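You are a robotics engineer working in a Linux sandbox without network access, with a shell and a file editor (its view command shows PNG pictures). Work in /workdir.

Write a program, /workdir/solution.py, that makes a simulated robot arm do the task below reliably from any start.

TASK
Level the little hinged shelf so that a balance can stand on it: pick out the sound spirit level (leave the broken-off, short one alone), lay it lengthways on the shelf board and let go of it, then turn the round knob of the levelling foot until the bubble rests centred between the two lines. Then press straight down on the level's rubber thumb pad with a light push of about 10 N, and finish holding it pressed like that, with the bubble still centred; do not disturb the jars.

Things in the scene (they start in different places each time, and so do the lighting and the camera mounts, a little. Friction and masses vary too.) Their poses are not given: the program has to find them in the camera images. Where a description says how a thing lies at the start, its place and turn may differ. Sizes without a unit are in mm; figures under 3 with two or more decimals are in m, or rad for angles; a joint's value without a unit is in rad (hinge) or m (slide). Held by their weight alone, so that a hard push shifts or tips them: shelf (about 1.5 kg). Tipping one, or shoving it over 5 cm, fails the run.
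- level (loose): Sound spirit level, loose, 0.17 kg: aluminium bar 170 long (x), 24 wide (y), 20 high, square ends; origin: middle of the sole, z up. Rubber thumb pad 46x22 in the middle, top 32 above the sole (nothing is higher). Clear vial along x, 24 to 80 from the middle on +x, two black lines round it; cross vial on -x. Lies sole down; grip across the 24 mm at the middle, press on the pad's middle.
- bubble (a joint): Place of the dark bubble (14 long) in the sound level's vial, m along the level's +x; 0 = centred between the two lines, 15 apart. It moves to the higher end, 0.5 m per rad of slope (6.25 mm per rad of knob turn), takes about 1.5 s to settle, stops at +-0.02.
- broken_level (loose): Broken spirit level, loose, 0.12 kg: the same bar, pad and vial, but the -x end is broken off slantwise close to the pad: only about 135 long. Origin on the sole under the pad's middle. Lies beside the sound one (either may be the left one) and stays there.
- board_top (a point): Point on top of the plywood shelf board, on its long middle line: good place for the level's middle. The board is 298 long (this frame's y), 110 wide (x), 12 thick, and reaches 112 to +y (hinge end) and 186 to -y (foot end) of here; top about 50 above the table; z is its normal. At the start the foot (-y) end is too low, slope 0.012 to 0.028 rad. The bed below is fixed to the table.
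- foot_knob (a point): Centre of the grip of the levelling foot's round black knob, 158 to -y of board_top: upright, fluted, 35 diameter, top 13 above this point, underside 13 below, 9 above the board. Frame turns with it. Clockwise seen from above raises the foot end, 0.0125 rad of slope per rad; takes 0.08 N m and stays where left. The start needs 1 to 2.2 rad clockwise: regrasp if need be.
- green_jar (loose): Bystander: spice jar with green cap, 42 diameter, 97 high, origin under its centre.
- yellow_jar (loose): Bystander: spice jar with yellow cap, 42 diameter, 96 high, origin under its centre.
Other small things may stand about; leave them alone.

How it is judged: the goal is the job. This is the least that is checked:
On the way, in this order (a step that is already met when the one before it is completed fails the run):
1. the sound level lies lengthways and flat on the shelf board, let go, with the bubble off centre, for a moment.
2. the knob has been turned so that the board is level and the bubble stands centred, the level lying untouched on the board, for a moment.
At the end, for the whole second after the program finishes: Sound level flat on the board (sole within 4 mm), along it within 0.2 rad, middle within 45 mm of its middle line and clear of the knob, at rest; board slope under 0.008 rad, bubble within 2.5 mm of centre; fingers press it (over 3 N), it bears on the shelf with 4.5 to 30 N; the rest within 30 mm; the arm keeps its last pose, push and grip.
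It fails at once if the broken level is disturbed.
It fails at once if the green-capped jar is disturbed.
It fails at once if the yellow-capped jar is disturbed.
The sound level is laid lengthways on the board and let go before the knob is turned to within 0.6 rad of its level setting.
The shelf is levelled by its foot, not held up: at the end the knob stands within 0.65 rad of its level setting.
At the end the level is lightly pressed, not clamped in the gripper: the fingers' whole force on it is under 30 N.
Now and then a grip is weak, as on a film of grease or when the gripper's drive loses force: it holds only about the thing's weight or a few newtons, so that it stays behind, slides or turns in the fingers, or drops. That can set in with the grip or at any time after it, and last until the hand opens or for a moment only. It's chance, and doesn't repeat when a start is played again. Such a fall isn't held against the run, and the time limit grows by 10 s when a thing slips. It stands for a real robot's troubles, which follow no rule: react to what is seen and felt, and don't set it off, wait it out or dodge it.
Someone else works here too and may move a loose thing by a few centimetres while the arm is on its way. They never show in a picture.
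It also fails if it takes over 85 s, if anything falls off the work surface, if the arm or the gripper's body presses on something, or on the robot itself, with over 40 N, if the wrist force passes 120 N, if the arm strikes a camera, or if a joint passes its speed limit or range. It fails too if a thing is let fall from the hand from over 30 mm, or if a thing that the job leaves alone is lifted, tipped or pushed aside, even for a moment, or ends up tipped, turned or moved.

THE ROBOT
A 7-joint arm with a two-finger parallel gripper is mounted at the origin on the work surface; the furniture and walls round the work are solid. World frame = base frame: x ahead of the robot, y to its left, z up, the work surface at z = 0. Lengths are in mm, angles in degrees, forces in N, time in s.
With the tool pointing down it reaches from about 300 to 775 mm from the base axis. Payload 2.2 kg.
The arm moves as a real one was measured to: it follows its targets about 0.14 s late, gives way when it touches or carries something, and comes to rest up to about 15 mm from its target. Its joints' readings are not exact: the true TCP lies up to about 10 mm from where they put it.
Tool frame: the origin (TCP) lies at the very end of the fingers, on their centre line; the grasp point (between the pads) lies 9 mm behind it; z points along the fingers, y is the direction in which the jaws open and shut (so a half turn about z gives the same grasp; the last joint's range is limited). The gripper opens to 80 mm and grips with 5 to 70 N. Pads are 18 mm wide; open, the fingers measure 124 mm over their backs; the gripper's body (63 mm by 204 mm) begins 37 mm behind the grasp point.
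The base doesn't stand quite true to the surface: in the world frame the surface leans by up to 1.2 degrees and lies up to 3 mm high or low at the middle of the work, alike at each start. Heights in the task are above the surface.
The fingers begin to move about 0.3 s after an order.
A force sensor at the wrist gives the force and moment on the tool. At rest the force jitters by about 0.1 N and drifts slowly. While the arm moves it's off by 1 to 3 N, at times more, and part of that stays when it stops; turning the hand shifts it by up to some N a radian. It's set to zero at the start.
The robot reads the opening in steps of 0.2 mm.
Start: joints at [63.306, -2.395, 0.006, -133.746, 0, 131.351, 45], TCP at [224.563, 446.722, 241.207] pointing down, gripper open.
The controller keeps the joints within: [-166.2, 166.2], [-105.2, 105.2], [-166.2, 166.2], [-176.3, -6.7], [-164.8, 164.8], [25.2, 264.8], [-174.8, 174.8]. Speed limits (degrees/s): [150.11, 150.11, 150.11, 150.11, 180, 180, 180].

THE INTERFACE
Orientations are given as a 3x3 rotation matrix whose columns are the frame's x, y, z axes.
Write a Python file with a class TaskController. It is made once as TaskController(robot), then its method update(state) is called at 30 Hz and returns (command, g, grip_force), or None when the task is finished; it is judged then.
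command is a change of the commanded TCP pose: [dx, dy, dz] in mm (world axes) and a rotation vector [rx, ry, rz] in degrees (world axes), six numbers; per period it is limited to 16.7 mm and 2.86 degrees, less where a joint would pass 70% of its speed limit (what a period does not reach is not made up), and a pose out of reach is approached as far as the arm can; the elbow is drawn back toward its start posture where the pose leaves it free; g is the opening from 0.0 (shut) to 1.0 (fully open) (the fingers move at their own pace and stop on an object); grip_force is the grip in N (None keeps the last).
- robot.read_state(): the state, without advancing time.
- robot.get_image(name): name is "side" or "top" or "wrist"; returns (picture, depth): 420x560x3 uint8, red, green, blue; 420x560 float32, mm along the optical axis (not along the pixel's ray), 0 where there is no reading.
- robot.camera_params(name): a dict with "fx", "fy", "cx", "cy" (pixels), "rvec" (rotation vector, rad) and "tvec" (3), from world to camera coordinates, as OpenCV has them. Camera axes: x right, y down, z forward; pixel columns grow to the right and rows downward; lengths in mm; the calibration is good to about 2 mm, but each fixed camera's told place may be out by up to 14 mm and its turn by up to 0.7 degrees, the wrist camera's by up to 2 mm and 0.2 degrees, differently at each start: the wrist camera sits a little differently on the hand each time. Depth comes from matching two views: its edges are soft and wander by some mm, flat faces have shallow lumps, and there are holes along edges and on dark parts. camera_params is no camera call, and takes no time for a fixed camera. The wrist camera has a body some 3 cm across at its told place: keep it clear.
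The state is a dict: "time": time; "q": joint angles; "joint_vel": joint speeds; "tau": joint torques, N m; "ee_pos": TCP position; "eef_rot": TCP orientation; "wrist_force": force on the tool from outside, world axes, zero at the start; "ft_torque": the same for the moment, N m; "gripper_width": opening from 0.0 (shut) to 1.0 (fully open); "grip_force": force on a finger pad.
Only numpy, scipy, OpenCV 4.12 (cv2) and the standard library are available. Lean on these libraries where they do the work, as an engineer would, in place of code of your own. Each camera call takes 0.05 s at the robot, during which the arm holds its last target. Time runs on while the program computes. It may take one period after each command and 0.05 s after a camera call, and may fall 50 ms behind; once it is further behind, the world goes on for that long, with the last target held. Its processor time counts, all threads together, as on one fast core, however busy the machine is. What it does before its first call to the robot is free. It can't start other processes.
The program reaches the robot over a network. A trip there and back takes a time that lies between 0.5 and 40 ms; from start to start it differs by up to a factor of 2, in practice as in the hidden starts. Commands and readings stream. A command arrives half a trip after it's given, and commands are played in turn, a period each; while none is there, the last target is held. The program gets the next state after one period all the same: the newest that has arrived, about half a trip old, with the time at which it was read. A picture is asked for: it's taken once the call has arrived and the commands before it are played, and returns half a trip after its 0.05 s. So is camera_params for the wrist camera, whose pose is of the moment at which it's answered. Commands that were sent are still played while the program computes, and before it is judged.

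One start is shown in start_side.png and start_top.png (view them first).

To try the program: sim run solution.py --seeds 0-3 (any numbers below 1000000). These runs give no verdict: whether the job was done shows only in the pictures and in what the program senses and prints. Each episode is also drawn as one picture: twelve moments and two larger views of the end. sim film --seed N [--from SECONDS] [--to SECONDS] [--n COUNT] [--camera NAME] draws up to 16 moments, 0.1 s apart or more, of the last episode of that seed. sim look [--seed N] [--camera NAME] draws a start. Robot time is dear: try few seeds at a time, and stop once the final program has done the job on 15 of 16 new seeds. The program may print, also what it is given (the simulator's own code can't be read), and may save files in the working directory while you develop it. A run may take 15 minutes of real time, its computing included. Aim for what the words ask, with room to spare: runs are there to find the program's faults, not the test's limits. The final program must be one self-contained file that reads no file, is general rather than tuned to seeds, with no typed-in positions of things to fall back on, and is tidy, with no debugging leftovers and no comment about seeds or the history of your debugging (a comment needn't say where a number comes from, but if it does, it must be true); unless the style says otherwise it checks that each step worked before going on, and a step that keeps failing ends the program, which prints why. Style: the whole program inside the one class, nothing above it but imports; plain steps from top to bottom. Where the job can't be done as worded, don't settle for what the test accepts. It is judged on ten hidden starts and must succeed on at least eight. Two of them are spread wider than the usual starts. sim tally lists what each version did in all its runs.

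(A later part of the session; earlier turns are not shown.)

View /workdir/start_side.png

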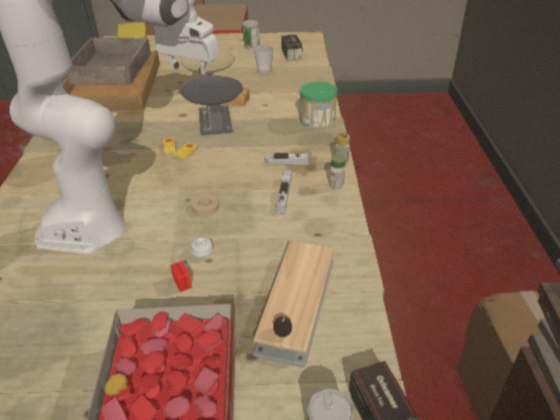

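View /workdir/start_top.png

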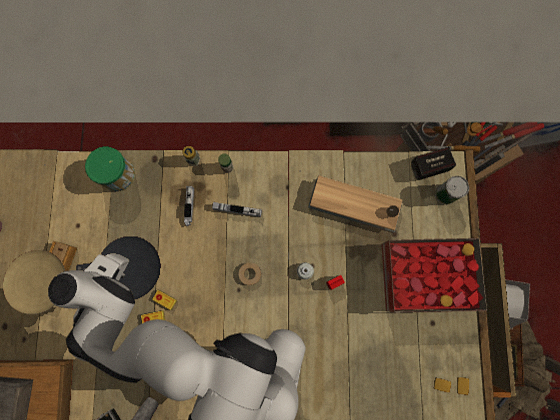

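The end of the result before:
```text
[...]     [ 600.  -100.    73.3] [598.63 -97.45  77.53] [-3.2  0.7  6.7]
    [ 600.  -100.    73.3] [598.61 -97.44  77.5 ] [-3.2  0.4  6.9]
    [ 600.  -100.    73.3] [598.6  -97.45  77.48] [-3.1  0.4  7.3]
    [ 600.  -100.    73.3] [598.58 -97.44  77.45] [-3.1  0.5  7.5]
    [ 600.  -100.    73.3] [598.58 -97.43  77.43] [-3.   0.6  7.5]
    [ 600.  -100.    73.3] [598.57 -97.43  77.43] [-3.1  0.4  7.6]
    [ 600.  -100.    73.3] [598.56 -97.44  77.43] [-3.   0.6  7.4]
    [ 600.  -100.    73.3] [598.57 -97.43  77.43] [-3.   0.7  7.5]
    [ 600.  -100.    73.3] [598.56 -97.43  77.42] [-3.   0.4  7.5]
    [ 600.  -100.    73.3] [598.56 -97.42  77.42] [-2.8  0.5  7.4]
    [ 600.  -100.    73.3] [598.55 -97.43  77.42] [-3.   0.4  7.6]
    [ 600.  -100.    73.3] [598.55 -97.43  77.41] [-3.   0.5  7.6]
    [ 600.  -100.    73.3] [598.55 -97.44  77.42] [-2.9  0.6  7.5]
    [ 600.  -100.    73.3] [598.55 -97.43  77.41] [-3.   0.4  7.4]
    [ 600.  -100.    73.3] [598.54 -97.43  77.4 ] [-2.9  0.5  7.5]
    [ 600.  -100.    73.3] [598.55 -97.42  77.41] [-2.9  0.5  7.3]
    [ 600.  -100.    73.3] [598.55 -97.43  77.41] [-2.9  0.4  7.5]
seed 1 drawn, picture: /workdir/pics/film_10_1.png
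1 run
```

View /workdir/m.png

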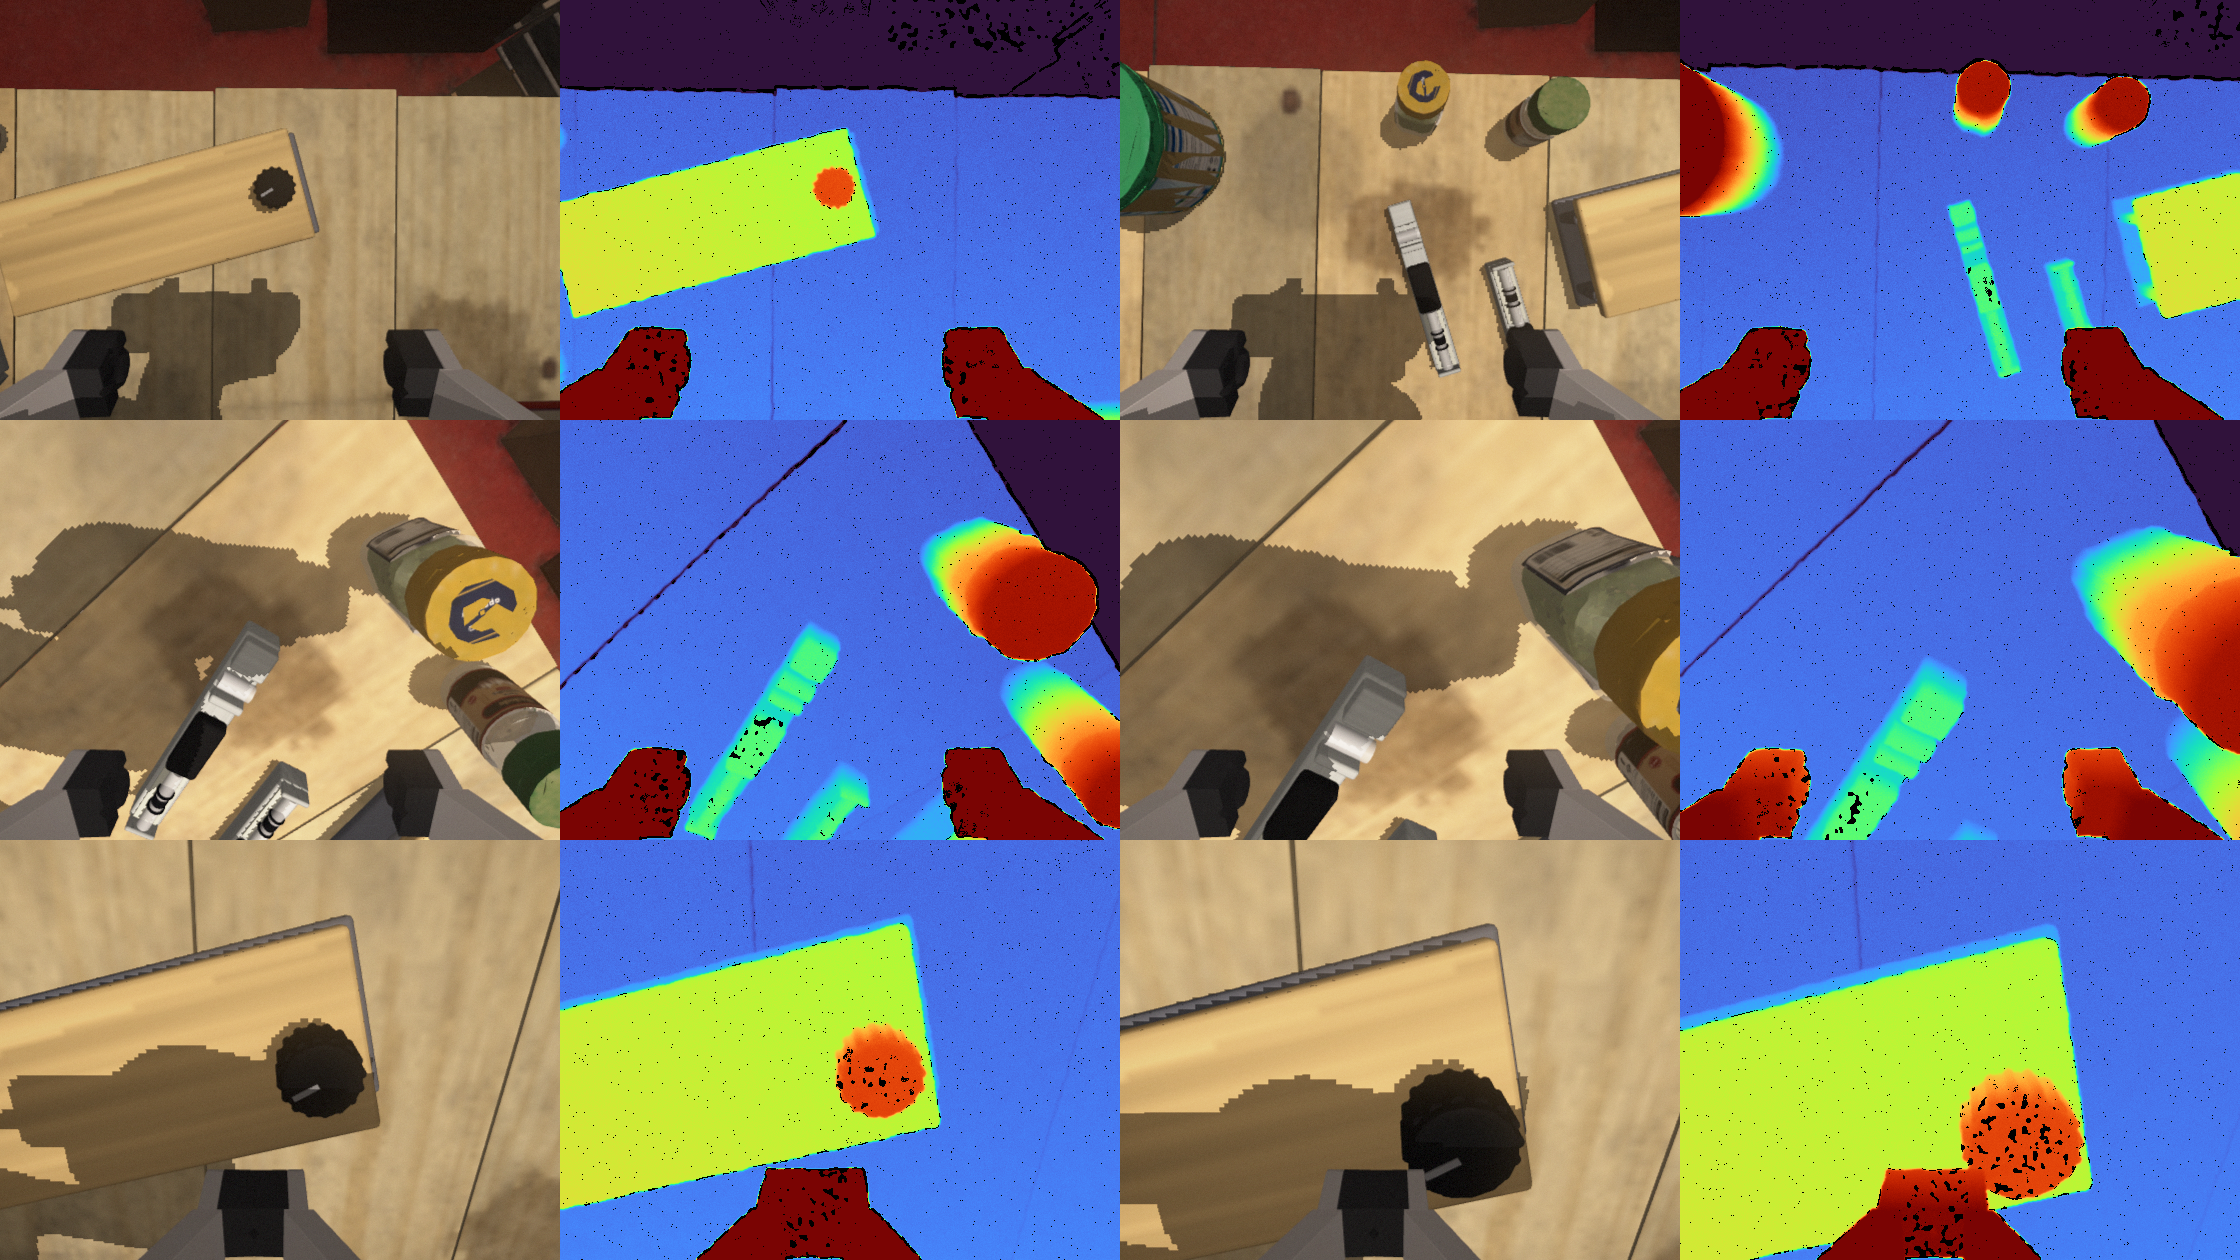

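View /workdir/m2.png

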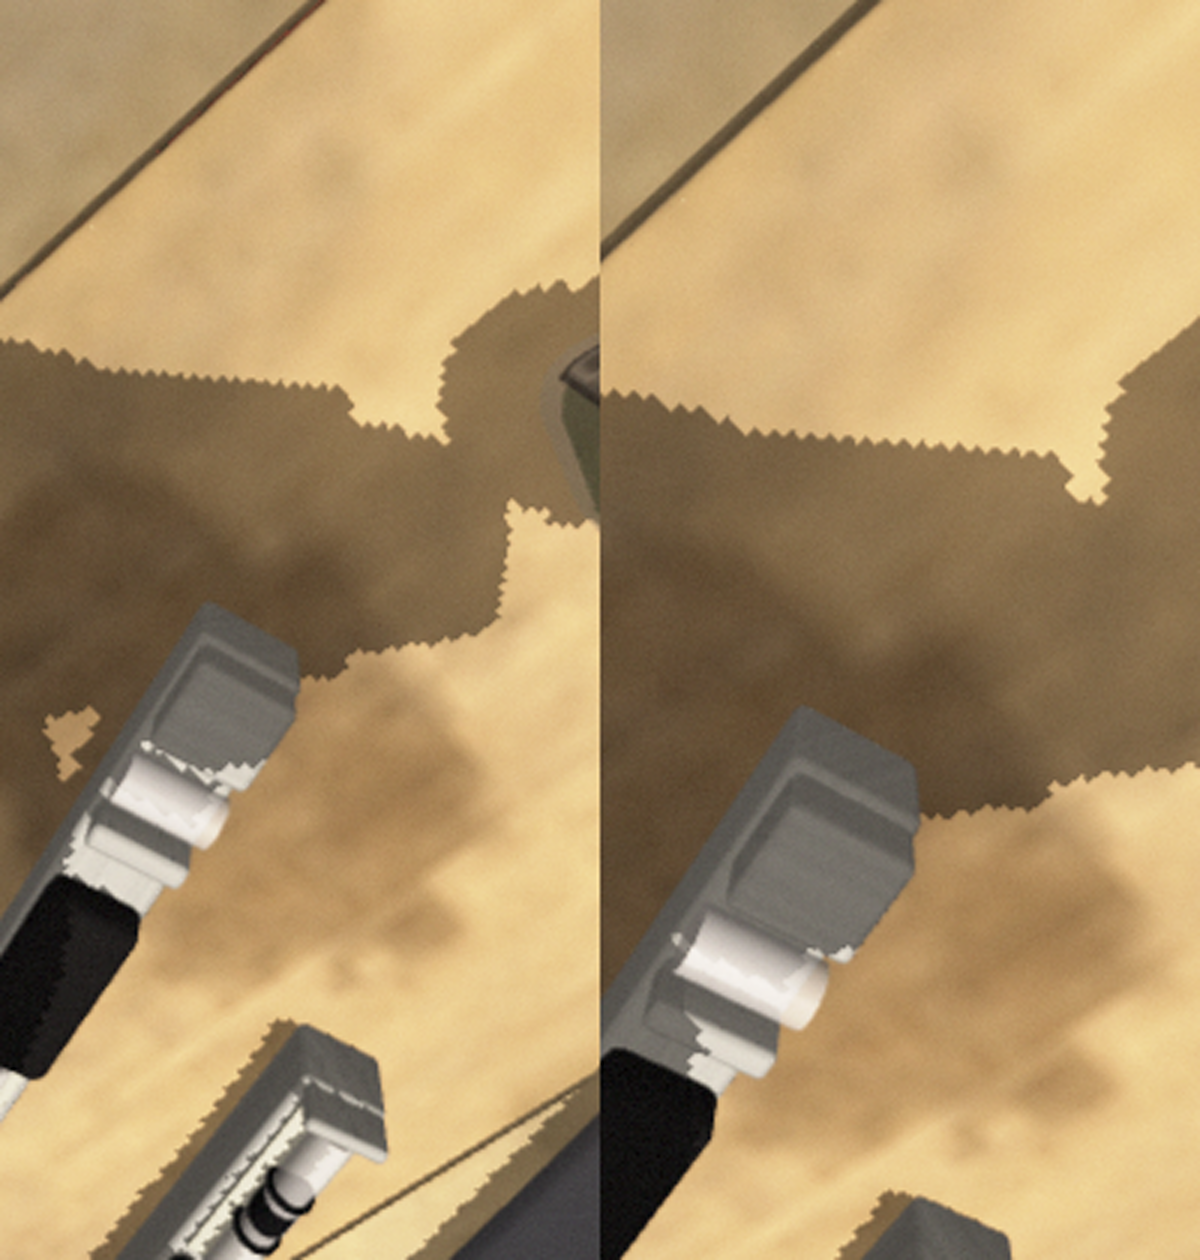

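```bash
cd /workdir; cat > solution.py <<'E'
from collections import deque
from itertools import product
from types import SimpleNamespace

import cv2
import numpy as np
from scipy import ndimage
from scipy.spatial.transform import Rotation


class TaskController:
    """Lays the sound spirit level on the shelf, levels the shelf and presses on the level.

    Units are mm, degrees, N and s. A hand pose is [x, y, z, yaw, pitch]: yaw is the heading of
    the hand's camera side, and a positive pitch swings the fingertips toward that side.
    A plane is [a, b, c] with z = a x + b y + c. The steps are generators that yield one command
    per period.
    """

    RATE = 30
    LAG = 5                      # periods by which the arm follows its target
    FULL_OPENING = 80.0
    CAMERA_AHEAD, CAMERA_ABOVE, CAMERA_TILT = 84.0, 92.0, 22.6   # wrist camera, from the TCP

    PAD_TOP = 32.0               # above the sole
    VIAL_MIDDLE, VIAL_TOP = 52.0, 28.0
    BOARD_SPOT = 37.0            # from the board's centre toward the hinge
    KNOB_FROM_SPOT = 158.0
    KNOB_HEIGHT = 22.0           # centre of its grip above the board
    BUBBLE_PER_RAD = 6.25
    KNOB_RISE_PER_RAD = 3.3

    LEVEL_OPENING, KNOB_OPENING = 50.0, 58.0
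    CLEARANCE = 15.0
    CENTRED = 0.8                # bubble offset that needs no further turn
    NEARLY_CENTRED = 1.8         # bubble offset that is accepted when time is short
    PUSH = 10.0
    TRIES = 4

    def __init__(self, robot):
        self.robot = robot
        self.state = None
        self.pose = None
        self.target = None
        self.trail = deque(maxlen=self.LAG)
        self.upright = Rotation.identity()
        self.opening, self.grip = self.FULL_OPENING, 20.0
        self.table = np.zeros(3)
        self.board = None
        self.obstacles = np.empty((0, 3))
        self.steps = self.run()

    def update(self, state):
        self.state = state
        try:
            return next(self.steps, None)
        except RuntimeError as reason:
            self.report(f"stopped: {reason}")
            return None

    def report(self, text):
        print(f"{self.state['time']:5.1f} s  {text}")

    # ------------------------------------------------------------------ the job

    def run(self):
        self.take_over_pose()
        places = yield from self.survey()
        level = yield from self.search_level(places)
        for _ in range(self.TRIES):
            level = yield from self.lay_level_on_board(level)
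            level = yield from self.centre_bubble(level)
            if self.lies_well(level) and (yield from self.press(level)):
                self.report("done")
                return
            level = yield from self.inspect_level(level)
        raise RuntimeError("could not hold the level pressed with its bubble centred")

    def survey(self):
        """Finds the table, the shelf and the obstacles; returns where bars like a level lie."""
        top = self.view("top")
        self.table = self.fit_plane(top.xyz[top.usable], self.table, (40, 15, 6, 4))
        rough = self.find_board(top)
        places = self.find_bars(top)
        tall = self.points_between(top, 108, 215)

        yield from self.look_down_on(rough.centre, rough.yaw - 90, 340)
        view = self.view("wrist")
        self.table = self.fit_plane(view.xyz[view.usable], self.table, (35, 12, 5, 3))
        self.board = self.find_board(view)
        normal = np.r_[-self.table[:2], 1.0]
        self.upright = Rotation.align_vectors([normal], [[0, 0, 1]])[0]

        # The shelf, seen by both cameras, gives the top camera's offset.
        offset = self.board.centre - rough.centre
        self.add_obstacles(tall + offset)
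        self.add_obstacles(self.points_between(view, 38, 215))
        self.report(f"shelf at {self.board.centre.round()}, heading {self.board.yaw:.0f}")
        return [place + offset for place in places]

    def search_level(self, places):
        """Looks from high up at each place in turn until the sound level is seen."""
        for place, yaw in product(places, (0, 60)):
            yield from self.rise_to(self.height_of(self.table, self.pose) + 230)
            yield from self.look_down_on(place, yaw, 370)
            level = self.observe_level()
            if level is not None:
                self.report(f"sound level at {level.pad.round()}, heading {level.yaw:.0f}")
                return level
        raise RuntimeError("no sound level lying sole down is to be seen")

    def lay_level_on_board(self, level):
        for _ in range(self.TRIES):
            if self.lies_well(level):
                return level
            level, held = yield from self.pick_up(level)
            if held:
                level = yield from self.carry_to_board(level)
            if held and level.laid:
                level = yield from self.inspect_level(level)
            else:
                level = yield from self.search_level([level.pad])
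        if not self.lies_well(level):
            raise RuntimeError("could not lay the level on the board")
        return level

    def pick_up(self, level):
        """Grips the level across its middle; returns it as last seen and whether it is held."""
        self.opening = self.FULL_OPENING
        for _ in range(self.TRIES):
            grasp = self.plan_grasp(level)
            hover = grasp + [0, 0, 90, 0, 0]
            if abs(hover[3] - self.pose[3]) > 15:
                yield from self.move(np.r_[hover[:2], max(hover[2], self.pose[2] - 30), hover[3:]])
            yield from self.move(hover, settle=True)
            seen = self.observe_level(level)
            if seen is None:
                self.report("the level is no longer where it was")
                return level, False
            level, grasp = seen, self.plan_grasp(seen, like=grasp)
            if np.linalg.norm(grasp[:2] - hover[:2]) < 10 and np.abs(grasp - hover)[3:].max() < 6:
                break

        self.opening = self.LEVEL_OPENING
        yield from self.move(grasp + [0, 0, 38, 0, 0], settle=True)
        if not (yield from self.lower_freely(grasp)):
            self.report("the fingers met something on the way down to the level")
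            return level, False
        yield from self.close_fingers(40)
        if not 20 < self.width() < 28:
            self.report(f"the fingers closed to {self.width():.1f} mm, not on the level")
            yield from self.open_fingers(self.LEVEL_OPENING)
            return level, False
        return level, True

    def carry_to_board(self, level):
        """Lifts the gripped level and sets it down; returns where it should now be."""
        grasp = self.pose.copy()
        lifted, over, laid, turn = self.plan_carry(level)
        before = self.view("wrist")
        yield from self.move(grasp + [0, 0, 25, 0, 0], speed=100)
        if self.holds_level() and not self.sits_as_before(before, level):
            self.report("the level shifted in the fingers: setting it back")
            yield from self.set_down(grasp)
            return SimpleNamespace(pad=level.pad, laid=False)

        for pose in (lifted, over):
            yield from self.move(pose, speed=250, go_on=self.holds_level, settle=pose is over)
        if not self.holds_level():
            self.report("the level slipped out of the fingers")
            self.opening = self.LEVEL_OPENING
            below = np.r_[self.state["ee_pos"][:2], level.pad[2]]
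            return SimpleNamespace(pad=below, laid=False)

        yield from self.set_down(laid)
        self.report("level set down on the board")
        pad = self.board_point(self.BOARD_SPOT, self.PAD_TOP)
        return SimpleNamespace(pad=pad, yaw=level.yaw + turn, laid=True)

    def set_down(self, pose):
        """Lowers the held level until it bears on what is below, and lets go."""
        self.grip = 20.0
        zero = yield from self.force_at_rest()
        while self.pose[2] > pose[2] - 12:
            push = self.force()[2] - zero[2]
            gap = self.state["ee_pos"][2] - pose[2]
            # An early touch is one end of a tilted level: pushing on turns it flat.
            if push > (3.5 if gap < 4 else 12):
                break
            speed = 45 if self.pose[2] > pose[2] + 22 and push < 3 else 14
            yield self.command(self.pose - [0, 0, speed / self.RATE, 0, 0], track=push < 2)
        else:
            if self.holds_level():
                raise RuntimeError("felt nothing under the level where it was to be set down")
        yield from self.open_fingers(self.LEVEL_OPENING)
        self.pose[:3] = self.state["ee_pos"]
        self.rebase()
        yield from self.rise_to(pose[2] + 60)

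    def inspect_level(self, level):
        """Hovers over the level with the camera above its vial; measures it and its bubble."""
        self.opening = self.FULL_OPENING
        for _ in range(self.TRIES):
            yaw = self.reachable_yaw(level.yaw, level.pad)
            hover = np.r_[level.pad + [0, 0, 55], yaw, 0]
            yield from self.rise_to(hover[2] - 15)
            yield from self.move(hover, settle=True)
            seen = self.observe_level(level)
            if seen is None:
                seen = yield from self.search_level([level.pad])
            elif np.linalg.norm(seen.pad - level.pad) < 12 and self.turn(seen.yaw - level.yaw, 12):
                return seen
            if not self.lies_well(seen):
                return seen
            level = seen
        raise RuntimeError("could not get a steady look at the level")

    def centre_bubble(self, level):
        """Turns the knob and looks again until the bubble is centred or the level has moved."""
        for _ in range(self.TRIES + 1):
            if not self.lies_well(level):
                return level
            bubble = yield from self.settled_bubble(level)
            self.report(f"bubble {bubble:+.1f} mm off centre")
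            hurried = self.state["time"] > 58
            if abs(bubble) < (self.NEARLY_CENTRED if hurried else self.CENTRED):
                return level
            toward_hinge = bubble * np.sign(np.cos(np.radians(level.yaw - self.board.yaw)))
            yield from self.turn_knob(np.degrees(toward_hinge / self.BUBBLE_PER_RAD))
            level = yield from self.inspect_level(level)
        raise RuntimeError("turning the knob does not centre the bubble")

    def turn_knob(self, clockwise):
        clockwise = np.clip(clockwise, -140, 140)
        knob = self.board_point(self.BOARD_SPOT - self.KNOB_FROM_SPOT, self.KNOB_HEIGHT)
        yaw = self.plan_knob_yaw(knob, clockwise)
        yield from self.move(np.r_[knob + [0, 0, 50], yaw, 0], settle=True)
        knob = self.find_knob(self.view("wrist"), knob)
        grasp = np.r_[knob - [0, 0, 7], yaw, 0]
        self.opening = self.KNOB_OPENING
        yield from self.move(grasp + [0, 0, 28, 0, 0], settle=True)
        if (yield from self.lower_freely(grasp)):
            zero = yield from self.force_at_rest()
            yield from self.close_fingers(25)
            if 29 < self.width() < 40:
                yield from self.twist(clockwise, zero)
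                self.report(f"knob turned {clockwise:.0f} degrees clockwise")
            else:
                self.report(f"the fingers closed to {self.width():.1f} mm, not on the knob")
            yield from self.open_fingers(self.KNOB_OPENING)
        else:
            self.report("the fingers met something on the way down to the knob")
        yield from self.rise_to(knob[2] + 45)

    def twist(self, clockwise, zero):
        """Turns the gripped knob, rising with it and yielding so as not to shove the shelf."""
        shares = np.r_[np.zeros(6), self.profile(abs(clockwise) / 55), np.zeros(12)]
        for share in shares:
            force = self.force() - zero
            give = np.clip(0.04 * (force - np.clip(force, -2, 2)), -0.4, 0.4)
            rise = np.radians(clockwise) * self.KNOB_RISE_PER_RAD
            step = np.r_[give, 0, 0] + share * np.array([0, 0, rise, -clockwise, 0])
            yield self.command(self.pose + step, track=False)

    def press(self, level):
        """Presses on the thumb pad; returns whether push and bubble are then as they should be."""
        self.opening, self.grip = 0.0, 10.0
        touch = np.r_[level.pad, self.reachable_yaw(level.yaw, level.pad), 0]
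        yield from self.move(touch + [0, 0, 25, 0, 0])
        yield from self.close_fingers(10)
        yield from self.move(touch + [0, 0, 9, 0, 0], speed=60, settle=True)
        zero = yield from self.force_at_rest()
        if not self.pad_under_fingers(level):
            self.report("the level moved before it was pressed")
            return False

        steady = 0
        for _ in range(8 * self.RATE):
            push = self.force()[2] - zero[2]
            steady = steady + 1 if abs(push - self.PUSH) < 1.2 else 0
            if steady > self.RATE or self.state["ee_pos"][2] < touch[2] - 7:
                break
            down = np.clip(0.03 * (self.PUSH - push), -0.3, 0.3)
            yield self.command(self.pose - [0, 0, down, 0, 0], track=False)

        if steady > self.RATE:
            bubble = self.read_bubble(self.view("wrist"), level)
            self.report(f"pressing with {push:.1f} N, bubble {bubble:+.1f} mm off centre")
            if abs(bubble) < 2.2:
                return True
        else:
            self.report("no steady push on the pad")
        yield from self.rise_to(touch[2] + 30)
        return False

    # ------------------------------------------------------------------ checks

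    def width(self):
        return self.state["gripper_width"] * self.FULL_OPENING

    def force(self):
        return np.asarray(self.state["wrist_force"], float)

    def holds_level(self):
        return self.width() > 17

    def lies_well(self, level):
        """Whether the level lies flat and lengthways on the board, well clear of the knob."""
        along, across = self.along_across(level.pad, self.board.centre, self.board.yaw)
        height = level.pad[2] - self.height_of(self.board.plane, level.pad)
        return (abs(along - self.BOARD_SPOT) < 24 and abs(across) < 30
                and abs(height - self.PAD_TOP) < 5 and self.turn(2 * (level.yaw - self.board.yaw), 14))

    def sits_as_before(self, before, level):
        """Whether the wrist camera sees the held level at the same distance as before."""
        along, across = self.along_across(before.xyz, level.pad, self.pose[3])
        bar = before.usable & (along > 35) & (along < 80) & (np.abs(across) < 7)
        return bar.any() and np.median(np.abs(self.view("wrist").depth - before.depth)[bar]) < 5

    def pad_under_fingers(self, level):
        """Whether the camera-side end of the thumb pad still is where it was measured."""
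        view = self.view("wrist")
        patch = self.rectify(view, level.pad, level.yaw, np.arange(10, 19), np.arange(-6, 7))
        return np.mean(patch < view.dark_limit) > 0.7

    def settled_bubble(self, level):
        readings = [self.read_bubble(self.view("wrist"), level)]
        for _ in range(8):
            yield from self.wait(0.25)
            readings.append(self.read_bubble(self.view("wrist"), level))
            if abs(readings[-1] - readings[-2]) < 0.25:
                return readings[-1]
        raise RuntimeError("could not read the bubble")

    # ------------------------------------------------------------------ planning

    def plan_grasp(self, level, like=None):
        """The most upright grasp of the level that keeps the hand clear of its surroundings."""
        near = self.obstacles[np.linalg.norm(self.obstacles[:, :2] - level.pad[:2], axis=1) < 260]
        near = np.vstack([near, level.neighbours])
        best, least = None, np.inf
        for flip, lean in product((0, 180), (0, 10, -10, 20, -20, 30, -30)):
            yaw = self.reachable_yaw(level.yaw + flip, level.pad)
            if not self.turn(yaw - level.yaw - flip, 0.01):
                continue
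            pitch = lean + (-level.slope if flip else level.slope)
            pose = np.array([0, 0, 0, yaw, pitch], float)
            middle = level.pad - [0, 0, self.PAD_TOP - 13 - 9 * abs(np.sin(np.radians(lean)))]
            pose[:3] = middle + self.rotation(pose).apply([0, 0, 9])
            room = self.clearance(pose, near, self.LEVEL_OPENING)
            cost = 5 * max(0, self.CLEARANCE - room) + 0.4 * abs(lean)
            if like is None:
                cost += abs(yaw - self.pose[3]) / 40 + flip / 60
            else:
                cost += abs(yaw - like[3]) / 10 + 0.6 * abs(pitch - like[4])
            if room > 3 and cost < least:
                best, least = pose, cost
        if best is None:
            raise RuntimeError("there is no room to grip the level")
        return best

    def plan_carry(self, level):
        """The lowest clear way to the board: poses lifted, over the board and laid; the turn."""
        grasp = self.pose.copy()
        sole = level.pad - [0, 0, self.PAD_TOP]
        spot = self.board_point(self.BOARD_SPOT, 0)
        pitch = grasp[4] - level.slope * np.cos(np.radians(grasp[3] - level.yaw))
        plans = []
        for height, flip in product((24, 50, 75, 165), (0, 180)):
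            yaw = self.reachable_yaw(self.board.yaw + flip, spot)
            if not self.turn(yaw - self.board.yaw - flip, 3):
                continue
            turn = yaw - grasp[3]
            hand = Rotation.from_euler("z", turn, degrees=True).apply(grasp[:3] - sole)
            laid = np.r_[spot + hand, yaw, pitch]
            over = laid + [0, 0, height, 0, 0]
            lifted = np.r_[grasp[:2], max(over[2], grasp[2] + 25), grasp[3], pitch]
            room = min(self.clearance(pose, self.obstacles, 24, holding=True)
                       for pose in np.linspace(lifted, over, 14))
            cost = 30 * max(0, self.CLEARANCE - room) + height + abs(turn) / 4
            plans.append((cost, lifted, over, laid, turn))
            if flip and min(plan[0] for plan in plans) < height + 25:
                break
        return min(plans, key=lambda plan: plan[0])[1:]

    def plan_knob_yaw(self, knob, clockwise):
        """The heading to grip the knob at, so that the whole turn is within range and clear."""
        reach = np.linalg.norm(self.obstacles[:, :2] - knob[:2], axis=1)
        near = self.obstacles[(reach > 35) & (reach < 200) & (self.obstacles[:, 2] > knob[2] + 10)]
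        low, high = self.yaw_range(knob)

        def cost(yaw):
            room = min(self.clearance(np.r_[knob - [0, 0, 7], heading, 0], near, self.KNOB_OPENING)
                       for heading in np.linspace(yaw, yaw - clockwise, 7))
            travel = max(abs(yaw - self.pose[3]), abs(yaw - clockwise - self.pose[3]))
            return 30 * max(0, self.CLEARANCE - room) + travel

        return min(np.arange(low + 15 + max(clockwise, 0), high - 15 + min(clockwise, 0), 10), key=cost)

    def clearance(self, pose, points, opening, holding=False):
        """Least distance from the points to a box model of the hand, wrist and held level."""
        if len(points) == 0:
            return np.inf
        turn = self.rotation(pose).as_matrix()
        boxes = [((0, 0, -9), (9, opening / 2 + 12, 9)),           # fingertips
                 ((0, 0, -32), (13, opening / 2 + 22, 14)),        # fingers
                 ((0, 0, -93), (32, 102, 47)),                     # body
                 ((68, 4, -102), (36, 22, 30)),                    # camera and its mount
                 ((0, 0, -200), (55, 55, 60))]                     # flange
        local = (points - pose[:3]) @ turn
        gaps = [np.abs(local - centre) - half for centre, half in boxes]

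        wrist = pose[:3] - 215 * turn[:, 2]
        outward = np.degrees(np.arctan2(wrist[1], wrist[0]))
        along, across = self.along_across(points, wrist, outward)
        gaps.append(np.abs(np.c_[along + 88, across, points[:, 2] - wrist[2]]) - (50, 80, 50))
        if holding:
            along, across = self.along_across(points, pose, pose[3])
            gaps.append(np.abs(np.c_[along, across, points[:, 2] - pose[2] - 12]) - (88, 12, 16))
        return min(np.linalg.norm(np.maximum(gap, 0), axis=1).min() for gap in gaps)

    def yaw_range(self, place):
        """Headings of the hand at which the last joint stays well inside its range."""
        middle = np.degrees(np.arctan2(place[1], place[0])) + 45
        return middle - 158, middle + 158

    def reachable_yaw(self, yaw, place):
        low, high = self.yaw_range(place)
        middle = (low + high) / 2
        return float(np.clip(middle + (yaw - middle + 180) % 360 - 180, low, high))

    def add_obstacles(self, points):
        """Remembers the points, thinned out, with the space below the tall ones filled."""
        copies = [points - [0, 0, drop] for drop in range(25, 200, 25)]
        below = np.vstack(copies)
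        below = below[below[:, 2] - self.height_of(self.table, below) > 45]
        self.obstacles = self.thin(np.vstack([self.obstacles, points, below]))

    @staticmethod
    def thin(points):
        cells = np.floor(points / 7).astype(np.int64) @ [1 << 24, 1 << 12, 1]
        return points[np.unique(cells, return_index=True)[1]]

    # ------------------------------------------------------------------ seeing

    def view(self, name):
        """A picture with a world point for each pixel; the fingers are not 'usable'."""
        picture, depth = self.robot.get_image(name)
        camera = self.robot.camera_params(name)
        measured = depth > 0
        nearest = ndimage.distance_transform_edt(~measured, return_distances=False, return_indices=True)
        depth = depth[tuple(nearest)]
        rows, columns = np.indices(depth.shape, dtype=np.float32)
        turn = Rotation.from_rotvec(camera["rvec"]).as_matrix()
        eye = -turn.T @ camera["tvec"]
        rays = np.dstack([(columns - camera["cx"]) / camera["fx"],
                          (rows - camera["cy"]) / camera["fy"], np.ones_like(rows)]) @ turn
        xyz = eye + rays * depth[..., None]
        usable = (xyz[..., 2] > -60) & (xyz[..., 0] > 180) & (np.abs(xyz[..., 1]) < 750)
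        if name == "wrist":
            tool = (xyz - self.state["ee_pos"]) @ self.state["eef_rot"]
            fingers = (tool[..., 2] < 5) & (np.abs(tool[..., 0]) < 20) & (np.abs(tool[..., 1]) < 80)
            usable &= cv2.dilate(fingers.astype(np.uint8), np.ones((15, 15), np.uint8)) == 0
        value = picture.max(axis=2)
        return SimpleNamespace(value=value, depth=depth, measured=measured, xyz=xyz, rays=rays,
                               eye=eye, usable=usable, camera=camera,
                               dark_limit=0.3 * np.percentile(value[::4, ::4], 85))

    def points_between(self, view, low, high):
        height = view.xyz[..., 2] - self.height_of(self.table, view.xyz)
        mask = self.opened(view.usable & (height > low), 3) & view.measured & (height < high)
        return self.thin(view.xyz[mask])

    def find_board(self, view):
        """The board's centre, plane and heading (from the knob toward the hinge)."""
        height = view.xyz[..., 2] - self.height_of(self.table, view.xyz)
        raised = view.usable & (height > 34) & (height < 100)
        pixel = np.median(view.depth[view.usable]) / view.camera["fx"]
        for blob in self.blobs(self.opened(raised, 50 / pixel), 15000 / pixel ** 2):
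            top = view.xyz[blob & (height < 66)]
            if len(top) < blob.sum() / 2:
                continue
            centre, length, width, yaw = self.rectangle(top)
            if abs(length - 298) > 35 or abs(width - 110) > 25:
                continue
            plane = self.fit_plane(top, self.table + [0, 0, 50], (15, 6, 3))
            points = view.xyz[blob]
            knob = points[points[:, 2] - self.height_of(plane, points) > 15]
            if len(knob) and np.median(self.along_across(knob, centre, yaw)[0]) > 0:
                yaw += 180
            if len(knob):
                centre = np.r_[centre, self.height_of(plane, centre)]
                return SimpleNamespace(centre=centre, yaw=(yaw + 90) % 360 - 90, plane=plane)
        raise RuntimeError("the shelf is not to be seen")

    def find_bars(self, view):
        """Centres of the long, low things on the table, the likeliest sound level first."""
        height = view.xyz[..., 2] - self.height_of(self.table, view.xyz)
        tall = cv2.dilate((height > 42).astype(np.uint8), np.ones((5, 5), np.uint8)) > 0
        bars = []
        for blob in self.blobs(view.usable & (height > 9) & ~tall, 100):
            centre, length, width, _ = self.rectangle(view.xyz[blob])
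            if length > 90 and 300 < np.linalg.norm(centre) < 775:
                place = np.r_[centre, self.height_of(self.table, centre) + self.PAD_TOP]
                bars.append((abs(length - 178) + abs(width - 35), place))
        return [place for _, place in sorted(bars, key=lambda bar: bar[0])[:3]]

    def observe_level(self, known=None):
        """The sound level in a new wrist picture, or None: a black pad with a full bar each side."""
        view = self.view("wrist")
        height = self.height_above_support(view)
        self.add_obstacles(self.points_between(view, 90, 215))
        raised = view.usable & (height > 14) & (height < 90)
        pixel = np.median(view.depth[view.usable]) / view.camera["fx"]
        black = self.opened(raised & (view.value < view.dark_limit), 12 / pixel)
        points, values = view.xyz[raised], view.value[raised]
        for blob in self.blobs(black, 500 / pixel ** 2):
            top = np.percentile(view.xyz[blob][:, 2], 60)
            centre, length, width, yaw = self.rectangle(self.cast(view, blob, top - 4))
            if not (38 < length < 64 and 16 < width < 34):
                continue
            for band in (22, 16, 16):
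                along, across = self.along_across(points, centre, yaw)
                bar = (np.abs(along) < 95) & (np.abs(across) < band)
                yaw += np.degrees(np.arctan(np.polyfit(along[bar], across[bar], 1)[0]))
            along, across = self.along_across(points, centre, yaw)
            ridge = np.abs(across) < 7
            counts = np.histogram(along[ridge], np.arange(-72, 73, 12))[0]
            if counts.min() < 0.15 * np.median(counts):
                continue

            dark = ridge & (values < 1.3 * view.dark_limit) & (np.abs(np.abs(along) - 54) < 20)
            vial_ahead = np.sum(along[dark] > 0) >= np.sum(along[dark] < 0)
            ends = [np.percentile(points[ridge & (np.abs(along - at) < 12), 2], 70) for at in (-62, 62)]
            slope = np.degrees(np.arctan2(ends[1] - ends[0], 124))
            slope = slope if abs(slope) > 6 else 0.0
            others = points[(np.abs(along) > 100) | (np.abs(across) > 24)]
            return SimpleNamespace(pad=np.r_[centre, top], yaw=yaw if vial_ahead else yaw + 180,
                                   slope=slope if vial_ahead else -slope,
                                   neighbours=self.thin(others))
        return None

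    def height_above_support(self, view):
        """Each pixel's height above the table or the board; both planes are fitted afresh."""
        along, across = self.along_across(view.xyz, self.board.centre, self.board.yaw)
        on_board = (np.abs(along) < 155) & (np.abs(across) < 61)
        self.table = self.fit_plane(view.xyz[view.usable & ~on_board], self.table, (12, 5, 3))
        self.board.plane = self.fit_plane(view.xyz[view.usable & on_board], self.board.plane, (10, 4, 2))
        return view.xyz[..., 2] - np.where(on_board, self.height_of(self.board.plane, view.xyz),
                                           self.height_of(self.table, view.xyz))

    def find_knob(self, view, expected):
        """The centre of the knob's grip, from its black outline."""
        self.height_above_support(view)
        height = view.xyz[..., 2] - self.height_of(self.board.plane, view.xyz)
        near = np.linalg.norm(view.xyz[..., :2] - expected[:2], axis=2) < 55
        black = view.usable & near & (height > 2) & (view.value < view.dark_limit)
        middle = self.height_of(self.board.plane, expected) + self.KNOB_HEIGHT
        for blob in self.blobs(self.opened(black, 5), 2000):
            outline = cv2.convexHull(self.cast(view, blob, middle)[:, :2].astype(np.float32))
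            moments = cv2.moments(outline)
            if 800 < moments["m00"] < 2000:
                return np.array([moments["m10"] / moments["m00"], moments["m01"] / moments["m00"], middle])
        raise RuntimeError("the knob is not to be seen")

    def read_bubble(self, view, level):
        """The bubble's place along the level, from midway between the lines; NaN if not seen."""
        along = np.arange(28, 76.1, 0.2)
        origin = level.pad - [0, 0, self.PAD_TOP - self.VIAL_TOP]
        strip = self.rectify(view, origin, level.yaw, along, np.arange(-1.5, 1.6, 0.5)).mean(axis=0)
        darkness = -np.log(np.minimum(strip, 2.2 * view.dark_limit) + 10)
        darkness -= darkness.mean()
        middles, offsets = np.meshgrid(self.VIAL_MIDDLE + np.arange(-5, 5.1, 0.2), np.arange(-20, 20.1, 0.2))
        place = along - middles.reshape(-1, 1)
        lines = np.clip(1.5 - np.abs(np.abs(place) - 7.5) / 0.6, 0, 1)
        bubble = np.clip(0.5 + (6.5 - np.abs(place - offsets.reshape(-1, 1))) / 0.8, 0, 1)
        models = np.maximum(lines, bubble)
        models -= models.mean(axis=1, keepdims=True)
        match = models @ darkness / (np.linalg.norm(models, axis=1) * np.linalg.norm(darkness) + 1e-9)
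        return offsets.flat[match.argmax()] if match.max() > 0.7 else np.nan

    def rectify(self, view, origin, yaw, along, across):
        """The picture's brightness on a horizontal grid about the origin."""
        grid = np.dstack([*np.meshgrid(along, across), np.zeros((len(across), len(along)))])
        turn = self.upright * Rotation.from_euler("z", yaw, degrees=True)
        camera = view.camera
        matrix = np.array([[camera["fx"], 0, camera["cx"]], [0, camera["fy"], camera["cy"]], [0, 0, 1]])
        pixels = cv2.projectPoints(origin + turn.apply(grid.reshape(-1, 3)), np.asarray(camera["rvec"]),
                                   np.asarray(camera["tvec"]), matrix, None)[0]
        pixels = pixels.reshape(*grid.shape[:2], 2).astype(np.float32)
        return cv2.remap(view.value.astype(np.float32), pixels, None, cv2.INTER_LINEAR)

    @staticmethod
    def cast(view, mask, z):
        """Where the masked pixels' rays meet the height z."""
        rays = view.rays[mask]
        return view.eye + rays * ((z - view.eye[2]) / rays[:, 2:])

    @staticmethod
    def opened(mask, size):
        kernel = cv2.getStructuringElement(cv2.MORPH_ELLIPSE, (int(size) | 1,) * 2)
        return cv2.morphologyEx(mask.astype(np.uint8), cv2.MORPH_OPEN, kernel) > 0

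    @staticmethod
    def blobs(mask, least_area):
        count, labels, stats, _ = cv2.connectedComponentsWithStats(mask.astype(np.uint8))
        return [labels == i for i in range(1, count) if stats[i, cv2.CC_STAT_AREA] > least_area]

    # ------------------------------------------------------------------ geometry

    @staticmethod
    def rectangle(points):
        """Centre, length, width and heading of the smallest rectangle round the points."""
        centre, (a, b), angle = cv2.minAreaRect(points[:, :2].astype(np.float32))
        return np.array(centre), max(a, b), min(a, b), angle if a >= b else angle + 90

    @staticmethod
    def fit_plane(points, plane, tolerances):
        """Refines a plane on the points that lie within ever tighter tolerances of it."""
        points = points[::1 + len(points) // 6000]
        terms = np.c_[points[:, :2], np.ones(len(points))]
        for tolerance in tolerances:
            close = np.abs(terms @ plane - points[:, 2]) < tolerance
            if close.sum() > 500 and points[close, :2].std(axis=0).min() > 15:
                plane = np.linalg.lstsq(terms[close], points[close, 2], rcond=None)[0]
        return plane

    @staticmethod
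    def height_of(plane, points):
        return points[..., 0] * plane[0] + points[..., 1] * plane[1] + plane[2]

    @staticmethod
    def along_across(points, origin, yaw):
        x, y = points[..., 0] - origin[0], points[..., 1] - origin[1]
        cos, sin = np.cos(np.radians(yaw)), np.sin(np.radians(yaw))
        return x * cos + y * sin, y * cos - x * sin

    @staticmethod
    def turn(angle, tolerance):
        return abs((angle + 180) % 360 - 180) < tolerance

    def board_point(self, along, height):
        yaw = np.radians(self.board.yaw)
        place = self.board.centre[:2] + along * np.array([np.cos(yaw), np.sin(yaw)])
        return np.r_[place, self.height_of(self.board.plane, place) + height]

    def rotation(self, pose):
        return self.upright * Rotation.from_euler("ZYX", [pose[3], -pose[4], 180], degrees=True)

    # ------------------------------------------------------------------ moving

    def take_over_pose(self):
        heading = self.state["eef_rot"][:, 0]
        self.pose = np.r_[self.state["ee_pos"], np.degrees(np.arctan2(heading[1], heading[0])), 0]
        self.rebase()

    def rebase(self):
        self.target = (self.pose[:3].copy(), self.rotation(self.pose))
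        self.trail.extend([self.target] * self.LAG)

    def command(self, pose, track=True):
        """One period's command toward the pose, with feedback on the arm's tracking error.

        In contact the position feedback is left out (track=False), as it would build up force.
        """
        position, rotation = pose[:3].copy(), self.rotation(pose)
        shift = position - self.target[0]
        turn = (rotation * self.target[1].inv()).as_rotvec(degrees=True)
        due_position, due_rotation = self.trail[0]
        if track:
            shift += 0.1 * np.clip(due_position - self.state["ee_pos"], -6, 6)
        error = due_rotation * Rotation.from_matrix(self.state["eef_rot"]).inv()
        turn += (0.08 if track else 0.0) * np.clip(error.as_rotvec(degrees=True), -1.5, 1.5)
        self.pose, self.target = pose.copy(), (position, rotation)
        self.trail.append(self.target)
        return np.r_[shift, turn], self.opening / self.FULL_OPENING, self.grip

    def profile(self, seconds):
        """Shares of a move per period: steady speed with smooth ends."""
        steady = max(1, int(np.ceil(seconds * self.RATE)))
        shares = np.convolve(np.ones(steady), np.hanning(16)[1:-1])
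        return shares / shares.sum()

    def move(self, goal, speed=330, settle=False, go_on=lambda: True):
        way = goal - self.pose
        zero = self.force()
        for share in self.profile(max(np.linalg.norm(way[:3]) / speed, np.linalg.norm(way[3:]) / 75)):
            if not go_on():
                return
            if np.linalg.norm(self.force() - zero) > 30:
                raise RuntimeError("the hand ran into something")
            yield self.command(self.pose + share * way)
        if settle:
            yield from self.settle()

    def settle(self):
        for period in range(self.RATE):
            if period >= self.LAG and np.linalg.norm(self.state["ee_pos"] - self.pose[:3]) < 1.2:
                break
            yield self.command(self.pose)
        yield from self.wait(0.15)

    def wait(self, seconds):
        for _ in range(round(seconds * self.RATE)):
            yield self.command(self.pose, track=False)

    def rise_to(self, z):
        if z > self.pose[2] + 2:
            yield from self.move(np.r_[self.pose[:2], z, self.pose[3:]], speed=200)

    def look_down_on(self, place, yaw, distance):
        """Puts the wrist camera the distance above the place, looking straight down."""
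        pose = np.array([0, 0, 0, yaw, self.CAMERA_TILT], float)
        camera = self.rotation(pose).apply([self.CAMERA_AHEAD, 0, -self.CAMERA_ABOVE])
        pose[:3] = place + [0, 0, distance] - camera
        self.opening = self.FULL_OPENING
        yield from self.move(pose)
        yield from self.wait(0.4)

    def lower_freely(self, goal):
        """Lowers the open hand to the goal; backs off and returns False if it touches on the way."""
        start, zero = self.pose.copy(), self.force()

        def free():
            return np.linalg.norm(self.force() - zero) < 6

        yield from self.move(goal, speed=40, go_on=free)
        for period in range(20):
            if not free():
                yield from self.move(start)
                return False
            if period >= self.LAG and np.linalg.norm(self.state["ee_pos"] - goal[:3]) < 0.8:
                break
            yield self.command(self.pose)
        return True

    def force_at_rest(self):
        readings = []
        for _ in range(6):
            yield from self.wait(1 / self.RATE)
            readings.append(self.force())
        return np.mean(readings[2:], axis=0)

    def close_fingers(self, grip):
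        self.opening, self.grip = 0.0, grip
        widths = []
        while len(widths) < 2.5 * self.RATE and self.width() > 1:
            yield from self.wait(1 / self.RATE)
            widths.append(self.width())
            if len(widths) > 16 and abs(widths[-1] - widths[-5]) < 0.3:
                break

    def open_fingers(self, opening):
        self.opening = opening
        for _ in range(2 * self.RATE):
            if self.width() > opening - 4:
                return
            yield from self.wait(1 / self.RATE)
        raise RuntimeError("the fingers do not open")
E
cat > dbg.py <<'E'

import pickle, time, os
_Base = TaskController
class TaskController(_Base):
    def __init__(s, robot):
        s.rec=[]; s.log=[]; s.msgs=[]; s.tag='%d'%(time.time()*1000%1e8); print('tag',s.tag)
        outer=s
        class R:
            def get_image(self,n):
                im=robot.get_image(n); outer.rec.append([n,im[0],im[1],None,dict(outer.state),outer.where()]); return im
            def camera_params(self,n):
                c=robot.camera_params(n); outer.rec[-1][3]=c; return c
        s.bub=[]
        _Base.__init__(s,R())
    def where(s):
        import sys
        f=sys._getframe(); o=[]
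        while f: o.append(f.f_code.co_name); f=f.f_back
        return o[3:6]
    def read_bubble(s,v,l):
        b=_Base.read_bubble(s,v,l); s.bub.append((len(s.rec)-1,l.pad,l.yaw,b,s.upright.as_rotvec())); return b
    def update(s,st):
        try: out=_Base.update(s,st)
        except Exception:
            import traceback; print(traceback.format_exc()); out=None
        g=s.steps; names=[]
        while g is not None and hasattr(g,'gi_code'): names.append(g.gi_code.co_name); g=g.gi_yieldfrom
        s.log.append((dict(st),s.pose.copy(),names))
        if out is None:
            pickle.dump((s.rec,s.log,s.bub),open('/workdir/d/run%s.pk'%s.tag,'wb'))
        return out
E
cat > go.sh <<'E'
cat solution.py dbg.py $2 > dev.py; sim run dev.py --seeds $1
E
sh go.sh 1
```

```text
seed 1: ran (1.48 s, 0.13 s of it while the program computed)
  peaks (forces smoothed over 0.04 s; joint_speed as a share of its limit): {'wrist_N': 0.02, 'joint_speed': 0.0}
  printed:
    tag 19639585
      0.0 s  stopped: the shelf is not to be seen
1 run
```

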